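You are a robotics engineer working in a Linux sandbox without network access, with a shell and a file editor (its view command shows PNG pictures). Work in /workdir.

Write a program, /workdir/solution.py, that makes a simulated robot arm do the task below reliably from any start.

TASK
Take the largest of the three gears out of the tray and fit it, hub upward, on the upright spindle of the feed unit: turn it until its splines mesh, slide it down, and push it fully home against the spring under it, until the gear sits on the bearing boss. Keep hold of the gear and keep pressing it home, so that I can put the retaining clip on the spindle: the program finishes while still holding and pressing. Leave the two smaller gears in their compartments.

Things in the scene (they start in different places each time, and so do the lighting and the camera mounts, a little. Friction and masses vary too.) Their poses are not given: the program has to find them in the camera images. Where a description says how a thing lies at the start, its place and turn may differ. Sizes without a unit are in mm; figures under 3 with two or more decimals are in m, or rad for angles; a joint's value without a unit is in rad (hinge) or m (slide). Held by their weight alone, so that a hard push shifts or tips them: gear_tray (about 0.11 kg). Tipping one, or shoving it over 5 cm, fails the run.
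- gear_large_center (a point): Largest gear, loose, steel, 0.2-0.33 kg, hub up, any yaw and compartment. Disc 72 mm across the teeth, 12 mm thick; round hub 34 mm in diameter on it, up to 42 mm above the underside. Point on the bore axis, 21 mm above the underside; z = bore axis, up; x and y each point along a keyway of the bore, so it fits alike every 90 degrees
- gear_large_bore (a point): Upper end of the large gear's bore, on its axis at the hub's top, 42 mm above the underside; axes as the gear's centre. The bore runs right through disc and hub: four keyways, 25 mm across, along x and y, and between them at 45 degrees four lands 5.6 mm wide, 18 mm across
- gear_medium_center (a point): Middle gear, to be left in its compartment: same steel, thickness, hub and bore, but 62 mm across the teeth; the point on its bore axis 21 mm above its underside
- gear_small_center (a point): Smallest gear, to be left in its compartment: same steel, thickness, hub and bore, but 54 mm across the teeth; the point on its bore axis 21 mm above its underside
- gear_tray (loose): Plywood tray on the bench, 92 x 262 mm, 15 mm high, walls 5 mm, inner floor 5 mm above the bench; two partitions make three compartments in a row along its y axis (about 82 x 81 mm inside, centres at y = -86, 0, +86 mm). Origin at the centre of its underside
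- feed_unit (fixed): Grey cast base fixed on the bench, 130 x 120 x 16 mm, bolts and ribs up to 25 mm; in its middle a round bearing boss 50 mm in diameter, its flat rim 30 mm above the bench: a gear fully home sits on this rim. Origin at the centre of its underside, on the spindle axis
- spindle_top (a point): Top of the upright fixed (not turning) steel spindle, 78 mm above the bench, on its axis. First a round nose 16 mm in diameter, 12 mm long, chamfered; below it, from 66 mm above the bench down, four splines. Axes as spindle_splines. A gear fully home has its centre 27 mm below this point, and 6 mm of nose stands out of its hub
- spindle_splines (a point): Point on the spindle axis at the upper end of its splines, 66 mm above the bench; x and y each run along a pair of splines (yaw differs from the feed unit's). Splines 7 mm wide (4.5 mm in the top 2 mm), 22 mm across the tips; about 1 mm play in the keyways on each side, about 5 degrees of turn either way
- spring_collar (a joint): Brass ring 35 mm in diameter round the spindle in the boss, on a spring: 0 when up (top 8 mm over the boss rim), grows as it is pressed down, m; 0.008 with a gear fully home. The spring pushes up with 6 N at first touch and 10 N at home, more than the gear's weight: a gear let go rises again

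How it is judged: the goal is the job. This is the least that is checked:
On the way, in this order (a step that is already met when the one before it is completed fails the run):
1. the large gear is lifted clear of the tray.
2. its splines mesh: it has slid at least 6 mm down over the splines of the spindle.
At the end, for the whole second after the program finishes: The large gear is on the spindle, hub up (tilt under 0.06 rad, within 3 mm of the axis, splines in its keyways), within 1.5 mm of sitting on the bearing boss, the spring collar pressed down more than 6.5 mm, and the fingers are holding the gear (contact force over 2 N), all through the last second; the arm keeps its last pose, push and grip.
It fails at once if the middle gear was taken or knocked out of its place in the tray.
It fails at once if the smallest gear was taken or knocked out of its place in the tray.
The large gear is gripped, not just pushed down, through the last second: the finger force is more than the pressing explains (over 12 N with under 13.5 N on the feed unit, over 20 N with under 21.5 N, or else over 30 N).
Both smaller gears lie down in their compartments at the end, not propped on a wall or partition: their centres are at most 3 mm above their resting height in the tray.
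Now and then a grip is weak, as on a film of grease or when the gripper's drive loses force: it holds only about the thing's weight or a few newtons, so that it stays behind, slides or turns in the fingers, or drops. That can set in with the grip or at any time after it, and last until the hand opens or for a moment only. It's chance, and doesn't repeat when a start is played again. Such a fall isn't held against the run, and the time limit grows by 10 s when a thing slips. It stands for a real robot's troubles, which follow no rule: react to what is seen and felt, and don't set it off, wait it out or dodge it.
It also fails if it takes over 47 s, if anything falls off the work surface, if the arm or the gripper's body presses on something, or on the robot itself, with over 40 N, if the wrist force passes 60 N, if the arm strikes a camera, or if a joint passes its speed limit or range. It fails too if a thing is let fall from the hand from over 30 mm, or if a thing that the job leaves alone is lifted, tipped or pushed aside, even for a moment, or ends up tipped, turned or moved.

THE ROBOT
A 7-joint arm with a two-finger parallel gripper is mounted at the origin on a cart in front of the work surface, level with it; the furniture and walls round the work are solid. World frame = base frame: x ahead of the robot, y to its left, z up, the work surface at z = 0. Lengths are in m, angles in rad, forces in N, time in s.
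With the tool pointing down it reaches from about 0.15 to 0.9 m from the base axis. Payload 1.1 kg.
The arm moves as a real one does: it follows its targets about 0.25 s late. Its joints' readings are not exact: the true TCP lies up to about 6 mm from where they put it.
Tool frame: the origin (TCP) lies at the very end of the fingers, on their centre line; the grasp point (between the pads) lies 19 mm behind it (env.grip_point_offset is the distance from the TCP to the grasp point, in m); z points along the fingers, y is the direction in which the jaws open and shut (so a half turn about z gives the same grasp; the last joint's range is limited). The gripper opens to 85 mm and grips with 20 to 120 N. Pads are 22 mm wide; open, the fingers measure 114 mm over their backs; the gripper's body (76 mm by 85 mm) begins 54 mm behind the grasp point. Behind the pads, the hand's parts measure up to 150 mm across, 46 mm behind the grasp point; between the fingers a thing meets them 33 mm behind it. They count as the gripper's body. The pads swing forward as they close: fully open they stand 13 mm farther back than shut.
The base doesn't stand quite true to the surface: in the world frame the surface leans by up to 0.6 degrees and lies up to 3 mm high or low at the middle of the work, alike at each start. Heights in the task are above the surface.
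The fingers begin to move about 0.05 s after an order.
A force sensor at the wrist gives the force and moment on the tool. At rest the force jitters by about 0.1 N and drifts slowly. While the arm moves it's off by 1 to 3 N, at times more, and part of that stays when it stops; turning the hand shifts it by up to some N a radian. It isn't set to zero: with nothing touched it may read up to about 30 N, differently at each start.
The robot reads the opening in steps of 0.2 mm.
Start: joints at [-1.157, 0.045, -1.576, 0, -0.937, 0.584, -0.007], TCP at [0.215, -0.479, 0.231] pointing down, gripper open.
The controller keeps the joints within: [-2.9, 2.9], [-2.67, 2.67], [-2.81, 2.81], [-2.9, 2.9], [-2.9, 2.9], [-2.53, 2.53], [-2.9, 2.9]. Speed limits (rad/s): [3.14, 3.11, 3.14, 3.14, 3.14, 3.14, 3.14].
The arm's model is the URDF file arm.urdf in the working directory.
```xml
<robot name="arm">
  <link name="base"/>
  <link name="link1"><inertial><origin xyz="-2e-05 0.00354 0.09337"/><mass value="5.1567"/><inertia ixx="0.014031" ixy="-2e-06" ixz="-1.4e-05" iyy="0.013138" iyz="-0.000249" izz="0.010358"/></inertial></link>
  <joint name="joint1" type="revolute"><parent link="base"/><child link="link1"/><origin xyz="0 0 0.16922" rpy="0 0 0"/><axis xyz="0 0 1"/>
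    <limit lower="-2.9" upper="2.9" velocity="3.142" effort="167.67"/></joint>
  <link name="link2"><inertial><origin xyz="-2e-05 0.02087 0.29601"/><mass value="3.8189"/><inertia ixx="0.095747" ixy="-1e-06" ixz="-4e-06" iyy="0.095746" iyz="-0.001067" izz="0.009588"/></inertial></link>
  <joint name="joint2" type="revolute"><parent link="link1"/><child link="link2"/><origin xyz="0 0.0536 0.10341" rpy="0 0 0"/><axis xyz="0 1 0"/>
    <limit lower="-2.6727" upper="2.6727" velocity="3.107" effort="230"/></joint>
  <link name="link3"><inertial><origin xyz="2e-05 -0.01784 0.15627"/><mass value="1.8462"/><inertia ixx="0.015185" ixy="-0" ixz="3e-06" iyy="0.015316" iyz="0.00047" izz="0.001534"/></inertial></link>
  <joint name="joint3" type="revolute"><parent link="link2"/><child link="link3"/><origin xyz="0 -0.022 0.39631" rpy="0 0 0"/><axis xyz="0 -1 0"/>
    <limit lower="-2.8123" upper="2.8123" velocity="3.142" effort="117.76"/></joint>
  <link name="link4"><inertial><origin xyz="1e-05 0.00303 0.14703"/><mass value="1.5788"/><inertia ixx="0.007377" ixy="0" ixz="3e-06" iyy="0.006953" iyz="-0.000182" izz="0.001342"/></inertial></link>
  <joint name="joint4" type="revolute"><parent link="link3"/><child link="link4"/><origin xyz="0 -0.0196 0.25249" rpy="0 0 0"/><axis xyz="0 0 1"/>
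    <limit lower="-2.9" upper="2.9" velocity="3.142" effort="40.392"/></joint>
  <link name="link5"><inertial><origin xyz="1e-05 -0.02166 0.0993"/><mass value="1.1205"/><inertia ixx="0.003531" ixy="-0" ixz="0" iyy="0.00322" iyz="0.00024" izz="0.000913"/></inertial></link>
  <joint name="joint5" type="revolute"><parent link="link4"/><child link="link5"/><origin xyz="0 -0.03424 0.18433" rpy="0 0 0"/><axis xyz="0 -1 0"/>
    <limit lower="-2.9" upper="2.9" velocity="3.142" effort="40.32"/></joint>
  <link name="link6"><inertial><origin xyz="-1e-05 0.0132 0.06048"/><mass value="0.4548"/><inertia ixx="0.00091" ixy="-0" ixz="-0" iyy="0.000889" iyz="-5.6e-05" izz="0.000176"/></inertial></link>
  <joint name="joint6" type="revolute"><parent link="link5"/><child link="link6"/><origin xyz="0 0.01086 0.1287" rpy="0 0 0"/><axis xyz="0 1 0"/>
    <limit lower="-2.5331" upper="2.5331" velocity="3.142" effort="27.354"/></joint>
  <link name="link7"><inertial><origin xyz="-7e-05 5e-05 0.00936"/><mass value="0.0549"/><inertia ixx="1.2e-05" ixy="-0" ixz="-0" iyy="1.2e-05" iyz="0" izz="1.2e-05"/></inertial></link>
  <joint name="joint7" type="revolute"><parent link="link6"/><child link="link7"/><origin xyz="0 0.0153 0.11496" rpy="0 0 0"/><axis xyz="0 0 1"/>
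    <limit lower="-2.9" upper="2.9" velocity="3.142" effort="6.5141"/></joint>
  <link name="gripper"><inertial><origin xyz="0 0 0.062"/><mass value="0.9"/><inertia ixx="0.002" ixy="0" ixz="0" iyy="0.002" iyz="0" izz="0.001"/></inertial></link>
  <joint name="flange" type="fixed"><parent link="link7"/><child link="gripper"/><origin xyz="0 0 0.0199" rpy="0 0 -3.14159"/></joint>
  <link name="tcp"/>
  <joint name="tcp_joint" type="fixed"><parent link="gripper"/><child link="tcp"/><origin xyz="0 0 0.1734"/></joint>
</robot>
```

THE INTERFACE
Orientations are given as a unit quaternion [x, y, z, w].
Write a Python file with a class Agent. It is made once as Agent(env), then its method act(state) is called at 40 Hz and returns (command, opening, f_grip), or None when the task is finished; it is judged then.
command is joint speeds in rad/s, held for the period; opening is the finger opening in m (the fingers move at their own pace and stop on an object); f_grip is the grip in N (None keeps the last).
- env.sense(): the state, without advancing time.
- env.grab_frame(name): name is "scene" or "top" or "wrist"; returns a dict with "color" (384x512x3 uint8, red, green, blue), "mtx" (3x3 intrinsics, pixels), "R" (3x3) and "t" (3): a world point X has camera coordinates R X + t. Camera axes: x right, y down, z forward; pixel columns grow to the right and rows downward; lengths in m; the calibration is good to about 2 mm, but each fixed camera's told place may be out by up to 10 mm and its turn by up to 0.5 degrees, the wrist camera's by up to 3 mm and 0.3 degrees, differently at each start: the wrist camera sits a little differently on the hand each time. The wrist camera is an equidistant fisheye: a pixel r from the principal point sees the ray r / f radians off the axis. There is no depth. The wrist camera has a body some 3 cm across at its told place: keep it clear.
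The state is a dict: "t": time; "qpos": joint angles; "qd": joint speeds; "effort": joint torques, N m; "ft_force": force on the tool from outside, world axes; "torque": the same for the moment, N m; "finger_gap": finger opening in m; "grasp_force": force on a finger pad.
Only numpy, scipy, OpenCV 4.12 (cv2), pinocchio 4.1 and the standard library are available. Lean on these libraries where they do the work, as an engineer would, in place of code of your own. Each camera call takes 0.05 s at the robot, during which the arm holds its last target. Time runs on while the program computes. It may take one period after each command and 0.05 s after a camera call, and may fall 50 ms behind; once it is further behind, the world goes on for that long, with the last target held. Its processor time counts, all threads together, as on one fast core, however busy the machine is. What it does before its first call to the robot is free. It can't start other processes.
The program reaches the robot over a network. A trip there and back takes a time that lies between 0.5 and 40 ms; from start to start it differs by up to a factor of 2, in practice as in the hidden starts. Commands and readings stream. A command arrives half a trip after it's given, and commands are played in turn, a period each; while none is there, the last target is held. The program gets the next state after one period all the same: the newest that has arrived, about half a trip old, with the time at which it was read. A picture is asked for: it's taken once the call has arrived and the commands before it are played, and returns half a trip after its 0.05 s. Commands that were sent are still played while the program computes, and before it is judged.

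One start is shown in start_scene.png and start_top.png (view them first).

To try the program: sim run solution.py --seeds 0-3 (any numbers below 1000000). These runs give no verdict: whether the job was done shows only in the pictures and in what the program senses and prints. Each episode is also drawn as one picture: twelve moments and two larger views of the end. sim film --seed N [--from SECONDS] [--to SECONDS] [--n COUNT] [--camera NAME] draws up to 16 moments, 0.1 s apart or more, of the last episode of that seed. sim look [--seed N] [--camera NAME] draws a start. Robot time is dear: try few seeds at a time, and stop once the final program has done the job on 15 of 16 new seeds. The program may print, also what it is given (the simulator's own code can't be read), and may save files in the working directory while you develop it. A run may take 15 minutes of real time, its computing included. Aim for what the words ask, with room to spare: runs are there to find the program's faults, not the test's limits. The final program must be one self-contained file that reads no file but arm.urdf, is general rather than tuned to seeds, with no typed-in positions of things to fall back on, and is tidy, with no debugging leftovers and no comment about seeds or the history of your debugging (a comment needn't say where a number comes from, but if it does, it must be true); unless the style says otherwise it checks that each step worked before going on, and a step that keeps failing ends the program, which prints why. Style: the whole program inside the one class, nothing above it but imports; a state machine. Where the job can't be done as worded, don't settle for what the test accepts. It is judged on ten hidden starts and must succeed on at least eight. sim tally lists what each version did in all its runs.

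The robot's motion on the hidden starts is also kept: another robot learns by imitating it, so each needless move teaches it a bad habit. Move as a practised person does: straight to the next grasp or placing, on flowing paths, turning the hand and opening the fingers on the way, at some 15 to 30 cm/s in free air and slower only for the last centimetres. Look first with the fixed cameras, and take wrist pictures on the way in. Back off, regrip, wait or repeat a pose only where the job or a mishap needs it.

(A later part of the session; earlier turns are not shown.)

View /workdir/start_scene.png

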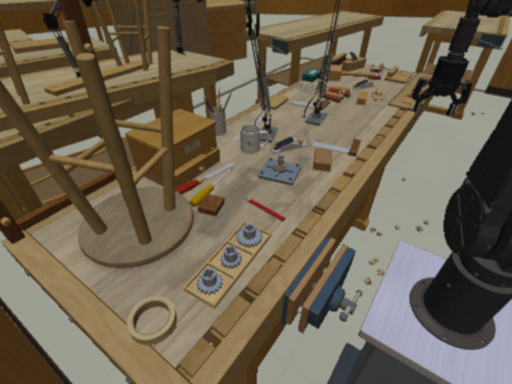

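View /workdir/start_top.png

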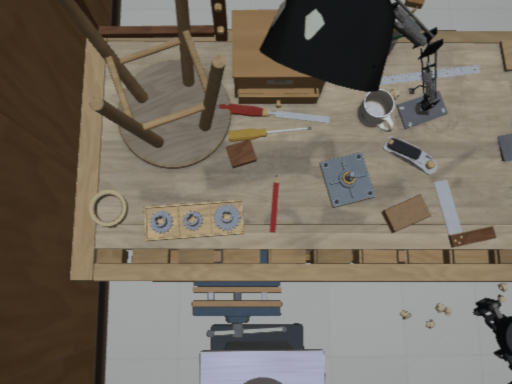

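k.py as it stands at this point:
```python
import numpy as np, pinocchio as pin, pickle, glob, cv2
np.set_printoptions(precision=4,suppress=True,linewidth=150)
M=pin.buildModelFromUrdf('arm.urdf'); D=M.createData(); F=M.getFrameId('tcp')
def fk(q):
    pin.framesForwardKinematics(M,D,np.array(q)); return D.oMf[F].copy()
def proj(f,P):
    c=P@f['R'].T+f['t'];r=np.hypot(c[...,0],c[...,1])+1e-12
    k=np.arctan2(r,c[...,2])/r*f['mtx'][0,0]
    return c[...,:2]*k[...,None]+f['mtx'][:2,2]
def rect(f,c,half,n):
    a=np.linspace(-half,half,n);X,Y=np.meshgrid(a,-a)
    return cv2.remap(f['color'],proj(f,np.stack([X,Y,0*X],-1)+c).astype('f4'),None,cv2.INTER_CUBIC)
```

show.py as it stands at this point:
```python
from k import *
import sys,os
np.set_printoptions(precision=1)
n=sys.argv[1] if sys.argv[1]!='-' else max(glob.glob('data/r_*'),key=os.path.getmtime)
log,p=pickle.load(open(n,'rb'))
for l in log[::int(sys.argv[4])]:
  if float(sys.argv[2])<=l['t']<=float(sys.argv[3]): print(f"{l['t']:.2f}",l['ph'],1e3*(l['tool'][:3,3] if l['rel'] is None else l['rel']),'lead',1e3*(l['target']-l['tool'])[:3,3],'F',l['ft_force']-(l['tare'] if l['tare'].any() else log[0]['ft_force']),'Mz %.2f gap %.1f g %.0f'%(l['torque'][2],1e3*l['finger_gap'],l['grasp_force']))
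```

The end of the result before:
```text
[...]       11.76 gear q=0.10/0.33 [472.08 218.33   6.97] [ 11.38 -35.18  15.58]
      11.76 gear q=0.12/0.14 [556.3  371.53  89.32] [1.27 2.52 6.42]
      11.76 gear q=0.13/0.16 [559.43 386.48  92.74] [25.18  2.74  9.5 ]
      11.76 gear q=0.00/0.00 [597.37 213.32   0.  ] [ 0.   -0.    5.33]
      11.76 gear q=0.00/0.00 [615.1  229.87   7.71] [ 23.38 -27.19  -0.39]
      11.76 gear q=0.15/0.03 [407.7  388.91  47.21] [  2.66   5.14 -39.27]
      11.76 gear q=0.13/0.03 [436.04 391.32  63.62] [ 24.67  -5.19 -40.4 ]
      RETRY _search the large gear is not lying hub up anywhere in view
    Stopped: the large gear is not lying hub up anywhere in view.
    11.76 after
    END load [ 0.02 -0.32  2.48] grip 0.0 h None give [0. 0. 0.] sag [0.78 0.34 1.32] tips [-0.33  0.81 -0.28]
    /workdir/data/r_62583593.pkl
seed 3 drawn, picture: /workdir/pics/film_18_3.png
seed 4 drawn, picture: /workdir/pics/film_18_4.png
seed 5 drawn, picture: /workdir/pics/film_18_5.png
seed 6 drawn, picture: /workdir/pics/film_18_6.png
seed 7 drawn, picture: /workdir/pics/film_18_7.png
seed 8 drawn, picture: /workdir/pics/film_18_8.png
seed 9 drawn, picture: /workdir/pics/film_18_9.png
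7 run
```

View /workdir/pics/film_18_9.png

```bash
cd /workdir; sed -i "s/l\['grasp_force'\]))/l['grasp_force']),round(np.degrees(l['twist']),1))/" show.py; python3 show.py data/r_66237453.pkl 7.5 24 16; echo; python3 show.py data/r_63326294.pkl 5 7.3 3; echo; python3 show.py data/r_64645619.pkl 8.3 14 8; python3 -c "
from k import *
log,P=pickle.load(open('data/r_62583593.pkl','rb'))
I=[f['color'][...,::-1] for f in P if f['ph']=='_search'][:4]
cv2.imwrite('m.png',np.vstack([np.hstack(I[:2]),np.hstack(I[2:])]))"; cp data/r_62583593.pkl data/drop_a.pkl;  cp data/r_61367147.pkl data/drop_b.pkl
```

View /workdir/m.png

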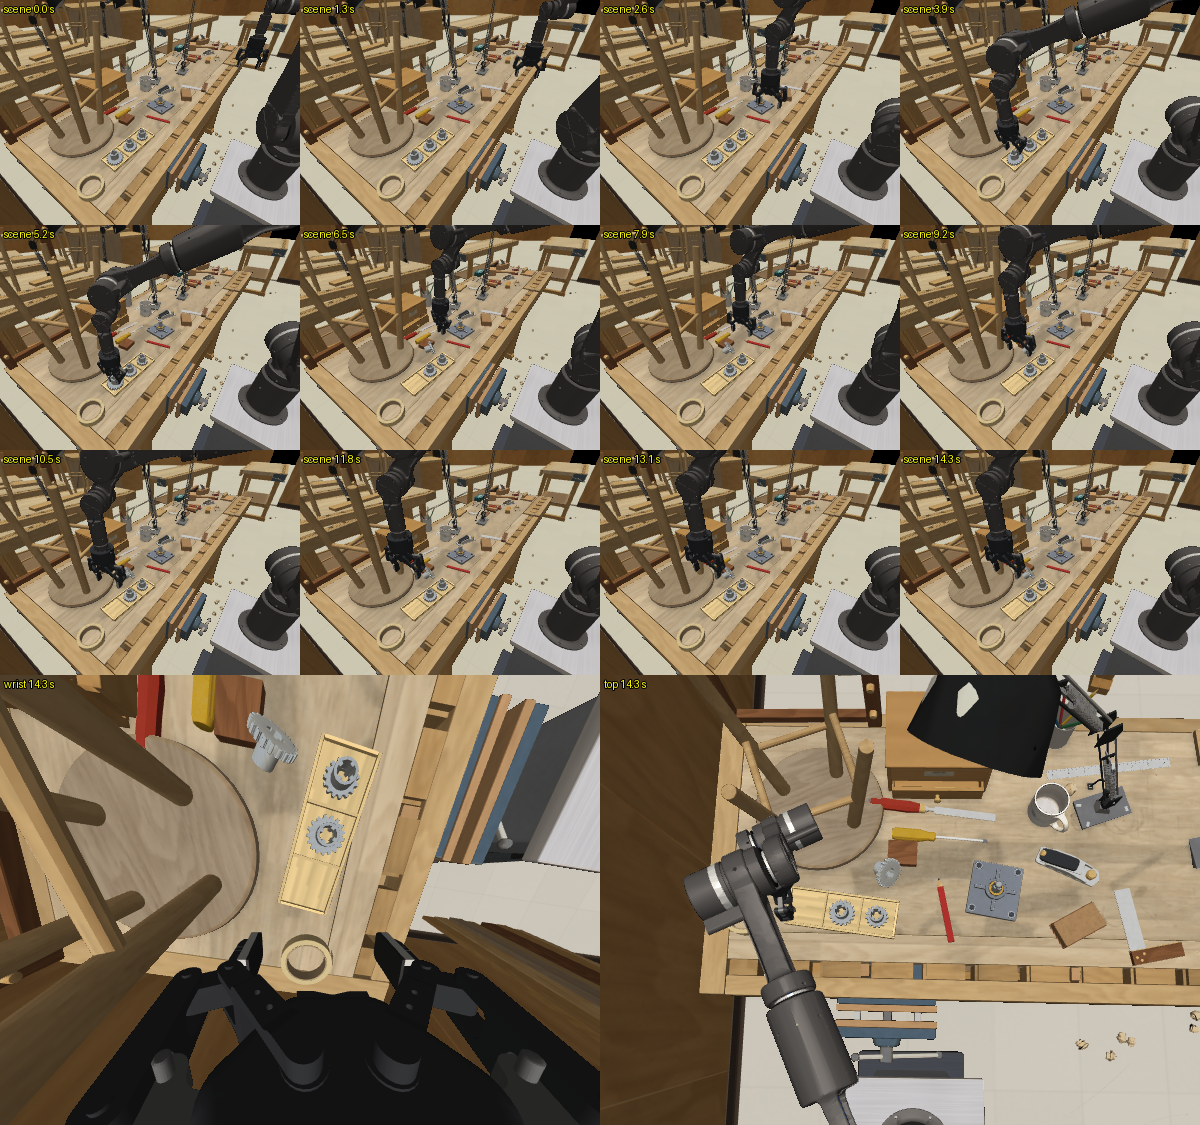

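```text
7.53 _slide [ 0.1  0.4 69.1] lead [-0.6  0.2 -5.8] F [ 0.3 -0.3 -0.2] Mz 0.04 gap 33.0 g 60 0.0
8.01 _mesh [-0.5  0.4 66.9] lead [-1.2  0.5 -0.3] F [-1.4  1.1 12.5] Mz 0.02 gap 33.0 g 61 4.7
8.41 _mesh [-0.6  0.7 66.9] lead [-1.2  0.8  0.9] F [ 0.5  1.  14.2] Mz 0.03 gap 33.0 g 61 11.6
8.81 _mesh [-0.7  0.9 66.9] lead [-1.1  1.   2.3] F [ 0.9  0.7 14.1] Mz 0.01 gap 33.0 g 61 5.6
9.21 _mesh [-0.7  1.1 67.1] lead [-1.   1.1  3.1] F [-0.5 -1.   9.7] Mz 0.05 gap 33.0 g 61 -1.3
9.61 _mesh [-0.6  1.1 67.1] lead [-0.9  1.1  3.3] F [-0.4 -1.2  5.7] Mz 0.05 gap 33.0 g 60 -8.2
10.01 _mesh [ 1.   1.1 68.2] lead [0.4 0.5 1.2] F [-0.  -0.4  0. ] Mz 0.04 gap 33.0 g 60 -9.5
10.41 _mesh [ 0.9  1.  69. ] lead [ 0.4  0.5 -1.1] F [-0.  -0.4 -0.2] Mz 0.03 gap 33.0 g 60 -9.5
10.81 _mesh [ 0.7  1.  69.2] lead [ 0.2  0.6 -2.7] F [-0.2 -0.3 -0.1] Mz 0.04 gap 33.0 g 60 -9.5
11.21 _mesh [-0.5  0.9 68.8] lead [-0.9  1.  -3.8] F [ 0.2 -0.2 -0. ] Mz 0.05 gap 33.0 g 60 -9.5
11.61 _mesh [-0.6  0.6 67. ] lead [-1.2  0.7 -3. ] F [-2.7  0.5  5.3] Mz 0.02 gap 33.0 g 60 -12.0
12.01 _mesh [-0.7  0.6 66.3] lead [-1.3  0.8 -2.1] F [-3.  -0.2  8.5] Mz 0.02 gap 33.0 g 61 -5.1
12.41 _mesh [-0.7  0.5 66.3] lead [-1.6  0.7 -1.5] F [-2.5  0.9 11.9] Mz -0.04 gap 33.0 g 61 1.8
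12.81 _mesh [-0.9  0.6 66.5] lead [-1.9  0.8 -0.2] F [-4.6  0.8 21. ] Mz -0.01 gap 33.0 g 62 8.6
13.21 _mesh [-1.1  0.6 66.7] lead [-2.4  0.9  1.2] F [-5.3  1.  20.9] Mz 0.00 gap 33.0 g 62 15.5
13.61 _mesh [-1.1  0.5 67.1] lead [-2.8  0.8  2.3] F [-4.5 -0.  10.7] Mz 0.01 gap 33.0 g 61 22.4
14.01 _mesh [-1.1  0.3 67.3] lead [-3.1  0.5  2.2] F [-3.2 -0.2  4.9] Mz 0.03 gap 33.0 g 60 29.3
14.41 _mesh [-0.9  0.  67.2] lead [-3.2  0.3  1.8] F [-2.  -0.5  5.2] Mz 0.04 gap 33.0 g 60 36.1
14.81 _mesh [-0.8 -0.1 67.1] lead [-3.2  0.1  1.7] F [-2.1 -0.7  5.5] Mz 0.03 gap 33.0 g 60 43.0
15.21 _mesh [-0.2 -0.5 67.2] lead [-2.6 -0.4  1. ] F [-0.2 -0.   1.1] Mz 0.05 gap 33.0 g 60 41.6
15.61 _mesh [ 1.1  0.7 68.2] lead [-1.   0.1 -1.4] F [-0.   0.1 -0.1] Mz 0.05 gap 33.0 g 60 41.6
16.01 _mesh [ 1.4  0.9 67.9] lead [-0.7  0.2 -2.5] F [ 2.5 -1.   0.5] Mz 0.05 gap 33.0 g 60 41.6
16.41 _mesh [ 1.4  0.9 67.4] lead [-0.6  0.2 -3.2] F [ 2.4 -1.3  2.2] Mz 0.05 gap 33.0 g 60 41.6
16.81 _mesh [ 1.3  0.8 66.4] lead [-0.6  0.2 -2.2] F [0.8 1.2 9.9] Mz 0.06 gap 33.0 g 61 35.1
17.21 _mesh [ 1.3  0.9 66.5] lead [-0.6  0.3 -1.3] F [ 0.7 -0.7 15.4] Mz 0.03 gap 33.0 g 61 28.2
17.61 _mesh [ 1.2  0.9 66.6] lead [-0.7  0.3  0.2] F [ 0.6  2.2 21.3] Mz 0.08 gap 33.0 g 62 21.4
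18.01 _mesh [ 1.2  0.9 66.7] lead [-0.7  0.4  1.6] F [ 0.   2.6 22.3] Mz 0.10 gap 33.0 g 62 14.5
18.41 _mesh [ 1.2  0.8 66.9] lead [-0.7  0.4  3.1] F [ 0.7  2.4 18.3] Mz 0.09 gap 33.0 g 61 7.6
18.81 _mesh [ 1.4  0.8 67.1] lead [-0.5  0.4  4.2] F [ 2.   1.5 10.7] Mz 0.07 gap 33.0 g 61 0.7
19.21 _mesh [ 1.5  0.8 67.1] lead [-0.3  0.3  4.5] F [3.9 1.1 7.2] Mz 0.06 gap 33.0 g 60 -6.1
19.61 _mesh [ 1.6  0.8 67.1] lead [-0.1  0.3  4.1] F [4.  0.4 3.5] Mz 0.05 gap 33.0 g 60 -13.0
20.01 _mesh [ 1.6  1.2 68.1] lead [0.3 0.7 2. ] F [ 4.6 -0.9 -0.6] Mz 0.04 gap 33.0 g 60 -14.7
20.41 _mesh [ 1.7  0.6 69.6] lead [ 0.3  0.1 -1.1] F [ 2.3 -1.3 -0.4] Mz 0.05 gap 33.0 g 60 -14.7
20.81 _mesh [ 1.7  0.5 69.6] lead [ 0.3 -0.  -2.5] F [ 2.4 -1.4 -0.2] Mz 0.03 gap 33.0 g 60 -14.7
21.21 _mesh [ 1.4  0.4 69.6] lead [ 0.   0.  -3.9] F [ 0.1 -0.2 -0.1] Mz 0.04 gap 33.0 g 60 -14.7
21.61 _mesh [-0.2  0.4 67.1] lead [-1.4  0.6 -2.7] F [-0.1 -0.4  1.3] Mz 0.04 gap 33.0 g 60 -14.7
22.01 _mesh [ 0.5  0.4 65.3] lead [-0.7  0.3 -2. ] F [-0.6 -0.5  5.2] Mz 0.03 gap 33.0 g 60 -17.3
22.41 _mesh [-0.   0.3 65. ] lead [-1.2  0.4 -1.5] F [-1.  -0.   7.9] Mz 0.04 gap 33.0 g 61 -24.2
22.81 _mesh [ 1.1  0.4 63. ] lead [-0.2  0.1  0.1] F [ 0.4 -0.7 -0.2] Mz 0.02 gap 33.0 g 60 -29.3
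23.21 _mesh [ 1.2  0.3 62.9] lead [-0.2 -0.  -1.2] F [ 0.2 -0.3  0.1] Mz 0.02 gap 33.0 g 60 -29.3
23.61 _slide [ 1.4  0.3 61.9] lead [-0. -0. -4.] F [ 0.3 -0.5 -0.1] Mz 0.03 gap 33.0 g 60 -29.3

5.03 _carry [ 41.6 290.3   7.7] lead [ 1.4 -0.1 32.4] F [-0.2  0.7 -1.3] Mz -0.56 gap 34.1 g 25 0.0
5.10 _carry [ 40.  289.9  12.8] lead [ 2.7 -1.4 41.3] F [-0.2  0.9  0.8] Mz -0.57 gap 35.4 g 0 0.0
5.17 _regrip [ 41.5 290.3  21.7] lead [ 0.6 -8.1 -1.3] F [ 0.4 -0.   2.6] Mz -0.57 gap 38.0 g 0 0.0
5.33 _regrip [ 45.8 289.   18.3] lead [ -2.7  -7.1 -19.3] F [1.8 0.8 5. ] Mz -0.58 gap 38.0 g 0 0.0
5.40 _regrip [ 46.  286.9  17.2] lead [ -2.7  -1.9 -13.8] F [-0.1  0.   2.5] Mz -0.58 gap 38.0 g 0 0.0
5.47 _regrip [ 45.9 284.9  12.4] lead [-2.4  2.8 -5.3] F [ 0.4 -0.2  1.9] Mz -0.59 gap 38.0 g 0 0.0
5.55 _regrip [ 45.3 284.3   8.9] lead [-1.6  5.8 -1.3] F [-0.3  0.6 18.6] Mz -0.59 gap 38.0 g 9 0.0
5.62 _regrip [ 44.6 284.4   9.1] lead [-1.   5.7 -1.4] F [-10.3   0.3  42.5] Mz -0.59 gap 32.3 g 22 0.0
5.70 _regrip [ 46.4 284.9   9.1] lead [-2.5  5.1 -1.5] F [ 2.9 -0.9  5.4] Mz -0.58 gap 41.9 g 2 0.0
5.78 _regrip [ 45.8 286.3   8.8] lead [-1.9  3.8 -1.1] F [0.3 0.3 3.1] Mz -0.60 gap 52.7 g 0 0.0
5.85 _regrip [ 45.2 287.5   8.2] lead [-1.3  2.5 -0.6] F [ 0.1 -0.3  3. ] Mz -0.58 gap 54.0 g 0 0.0
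6.00 _reach [ 44.2 289.1   7.3] lead [-1.3  0.6  0.1] F [-0.3  0.1 -0.5] Mz -0.58 gap 54.0 g 0 0.0
6.08 _reach [ 44.1 289.5   7.4] lead [-2.8 -0.5 -4. ] F [-0.   0.1 -0.4] Mz -0.58 gap 54.0 g 0 0.0
6.15 _reach [ 44.3 289.8   7.6] lead [ -3.6  -1.2 -11.5] F [-0.1  0.3 -0.3] Mz -0.58 gap 54.0 g 0 0.0
6.22 _reach [ 44.2 289.9   7.5] lead [ -3.7  -1.3 -17.2] F [-0.3  0.1 -0.5] Mz -0.58 gap 54.0 g 0 0.0
6.30 _reach [ 43.8 289.8   6.5] lead [ -3.4  -1.3 -20. ] F [-0.5  0.1  0.1] Mz -0.58 gap 54.0 g 0 0.0
6.38 _reach [ 42.8 289.5   2.6] lead [ -2.5  -1.  -18.6] F [-0.2  0.4 -0.2] Mz -0.58 gap 54.0 g 0 0.0
6.45 _reach [ 41.8 289.3  -2.9] lead [ -1.7  -0.8 -14.8] F [-0.1  0.1 -1. ] Mz -0.57 gap 54.0 g 0 0.0
6.53 _reach [ 40.8 289.   -8. ] lead [ -0.8  -0.5 -10.8] F [ 0.  0. -1.] Mz -0.59 gap 54.0 g 0 0.0
6.60 _reach [ 40.3 288.9 -11.9] lead [-0.3 -0.4 -7.3] F [-0.2  0.3 -1. ] Mz -0.58 gap 54.0 g 0 0.0
6.67 _reach [ 40.3 288.8 -14.5] lead [-0.3 -0.4 -4.7] F [ 0.2 -0.1 -0.4] Mz -0.59 gap 54.0 g 0 0.0
6.75 _reach [ 40.4 288.9 -16.2] lead [-0.3 -0.4 -3. ] F [ 0.  -0.4 -0.5] Mz -0.58 gap 54.0 g 0 0.0
6.83 _grip [ 40.5 288.9 -17.2] lead [-0.4 -0.5 -2. ] F [-0.1  0.2  2.5] Mz -0.57 gap 54.0 g 0 0.0
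6.90 _grip [ 40.6 288.7 -17.7] lead [-0.6 -0.3 -1.5] F [-0.2  0.1  2.4] Mz -0.56 gap 51.6 g 0 0.0
6.97 _grip [ 40.7 288.7 -17.9] lead [-0.7 -0.3 -1.3] F [-0.1  0.2  2.5] Mz -0.57 gap 40.8 g 0 0.0
7.05 _carry [ 40.6 290.3   5.3] lead [-0.8 -0.3 -0.9] F [-0.9 -0.1 15.2] Mz -0.56 gap 34.1 g 25 0.0
7.12 _carry [ 40.6 290.3   5.3] lead [-0.8 -0.3  1.7] F [-1.6  0.1 13.6] Mz -0.57 gap 34.1 g 25 0.0
7.20 _carry [ 40.6 290.3   5.3] lead [-0.8 -0.3  5.1] F [-1.6  0.3 13.7] Mz -0.55 gap 34.1 g 25 0.0
7.28 _carry [ 40.6 290.3   5.3] lead [-0.8 -0.3  9.7] F [-1.5  0.  13.7] Mz -0.55 gap 34.1 g 25 0.0

8.38 _press [-0.3  0.6 34.4] lead [-1.   0.6 -3.1] F [-0.9  0.4  7.9] Mz 0.02 gap 33.0 g 3 0.0
8.65 _regrip [-0.3  0.8 33.5] lead [-0.9  0.6  2.4] F [-1.3  0.5  8.4] Mz -0.00 gap 33.0 g 3 0.0
8.85 _regrip [-0.4  1.1 33.6] lead [-0.9  0.9  3.1] F [0.3 1.7 8.4] Mz 0.03 gap 33.0 g 3 0.0
9.05 _regrip [-0.4  1.4 33.6] lead [-0.8  1.2  3.1] F [0.7 1.5 8.3] Mz 0.03 gap 33.0 g 3 0.0
9.25 _regrip [-0.4  1.4 33.6] lead [-0.8  1.2  3.1] F [0.6 1.4 8.2] Mz 0.04 gap 33.0 g 3 0.0
9.45 _regrip [-0.4  1.4 33.6] lead [-0.8  1.2  3.1] F [0.4 1.4 8.1] Mz 0.03 gap 33.0 g 3 0.0
9.65 _regrip [-0.4  1.4 33.6] lead [-0.8  1.2  3.1] F [0.3 1.2 8.3] Mz 0.02 gap 33.0 g 3 0.0
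9.85 _regrip [-0.3  1.4 33.5] lead [-0.7  1.2  3.2] F [ 0.4 -0.3  4. ] Mz 0.02 gap 36.5 g 1 0.0
10.05 _regrip [ 0.7  1.  34.3] lead [0.1 0.6 2.4] F [0.8 0.  2.3] Mz 0.02 gap 54.0 g 0 0.0
10.32 _reach [ 0.8  0.7 36. ] lead [ 0.9 -1.6  4. ] F [ 1.4 -1.1 -3.2] Mz 0.02 gap 54.0 g 0 0.0
10.52 _grip [-0.2  1.9 38.7] lead [ 0.3 -0.3 -0.4] F [ 0.2 -0.1  3. ] Mz 0.02 gap 54.0 g 0 0.0
10.72 _press [-0.7  1.4 39. ] lead [-0.1  0.4 -1.1] F [-1.6  0.2  5.7] Mz 0.03 gap 33.9 g 27 0.0
10.92 _press [-0.7  1.4 39.1] lead [-0.4  1.4 -2.2] F [-1.8  0.3  5.7] Mz 0.02 gap 33.0 g 59 0.0
11.12 _press [-0.8  0.3 39. ] lead [-0.7  0.6 -3.1] F [-1.5 -1.5  5.7] Mz 0.04 gap 33.0 g 59 0.0
11.32 _press [-0.8  0.2 39. ] lead [-0.8  0.6 -4. ] F [-2.2 -2.1  6.6] Mz 0.06 gap 33.0 g 59 0.0
11.52 _press [-0.8  0.1 38.6] lead [-0.9  0.6 -4.6] F [-4.9 -1.7  7.3] Mz 0.07 gap 33.0 g 59 0.0
11.72 _press [-0.8  0.1 36.9] lead [-1.   0.6 -3.6] F [-3.8 -2.5  8.4] Mz 0.06 gap 33.0 g 59 0.0
11.92 _press [-0.9  0.1 36.1] lead [-1.1  0.6 -3.6] F [-3.9 -2.   8.6] Mz 0.08 gap 33.0 g 59 0.0
12.12 _press [-0.9  0.1 35.4] lead [-1.3  0.6 -3.7] F [-3.9 -1.9  8.9] Mz 0.07 gap 33.0 g 59 0.0
12.32 _press [-0.9  0.1 34.7] lead [-1.4  0.6 -3.7] F [-3.7 -1.9  9. ] Mz 0.07 gap 33.0 g 59 0.0
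12.52 _press [-0.9  0.1 34.1] lead [-1.5  0.6 -3.8] F [-3.9 -1.7  9.3] Mz 0.06 gap 33.0 g 59 0.0
12.72 _press [-0.9  0.1 33.4] lead [-1.6  0.6 -3.8] F [-3.6 -1.6  9.8] Mz 0.05 gap 33.0 g 59 0.0
12.92 _press [-0.9  0.1 32.8] lead [-1.7  0.6 -3.8] F [-3.7 -1.3 10.1] Mz 0.06 gap 33.0 g 59 0.0
13.12 _press [-0.9  0.1 32.2] lead [-1.8  0.6 -3.9] F [-3.9 -1.4 10.3] Mz 0.07 gap 33.0 g 60 0.0
13.32 _press [-0.9  0.1 31.7] lead [-1.9  0.6 -3.9] F [-3.5 -1.6 10.6] Mz 0.07 gap 33.0 g 60 0.0
13.52 _press [-0.9  0.1 31.4] lead [-2.   0.6 -4.1] F [-4.3 -1.3 13.1] Mz 0.07 gap 33.0 g 60 0.0
13.72 _press [-0.9  0.1 31.3] lead [-2.2  0.6 -4.4] F [-4.8 -0.7 15.8] Mz 0.07 gap 33.0 g 60 0.0
13.92 _press [-0.9  0.4 31.3] lead [-2.3  0.6 -4.4] F [-5.2 -0.2 18.6] Mz 0.06 gap 33.0 g 60 0.0
```

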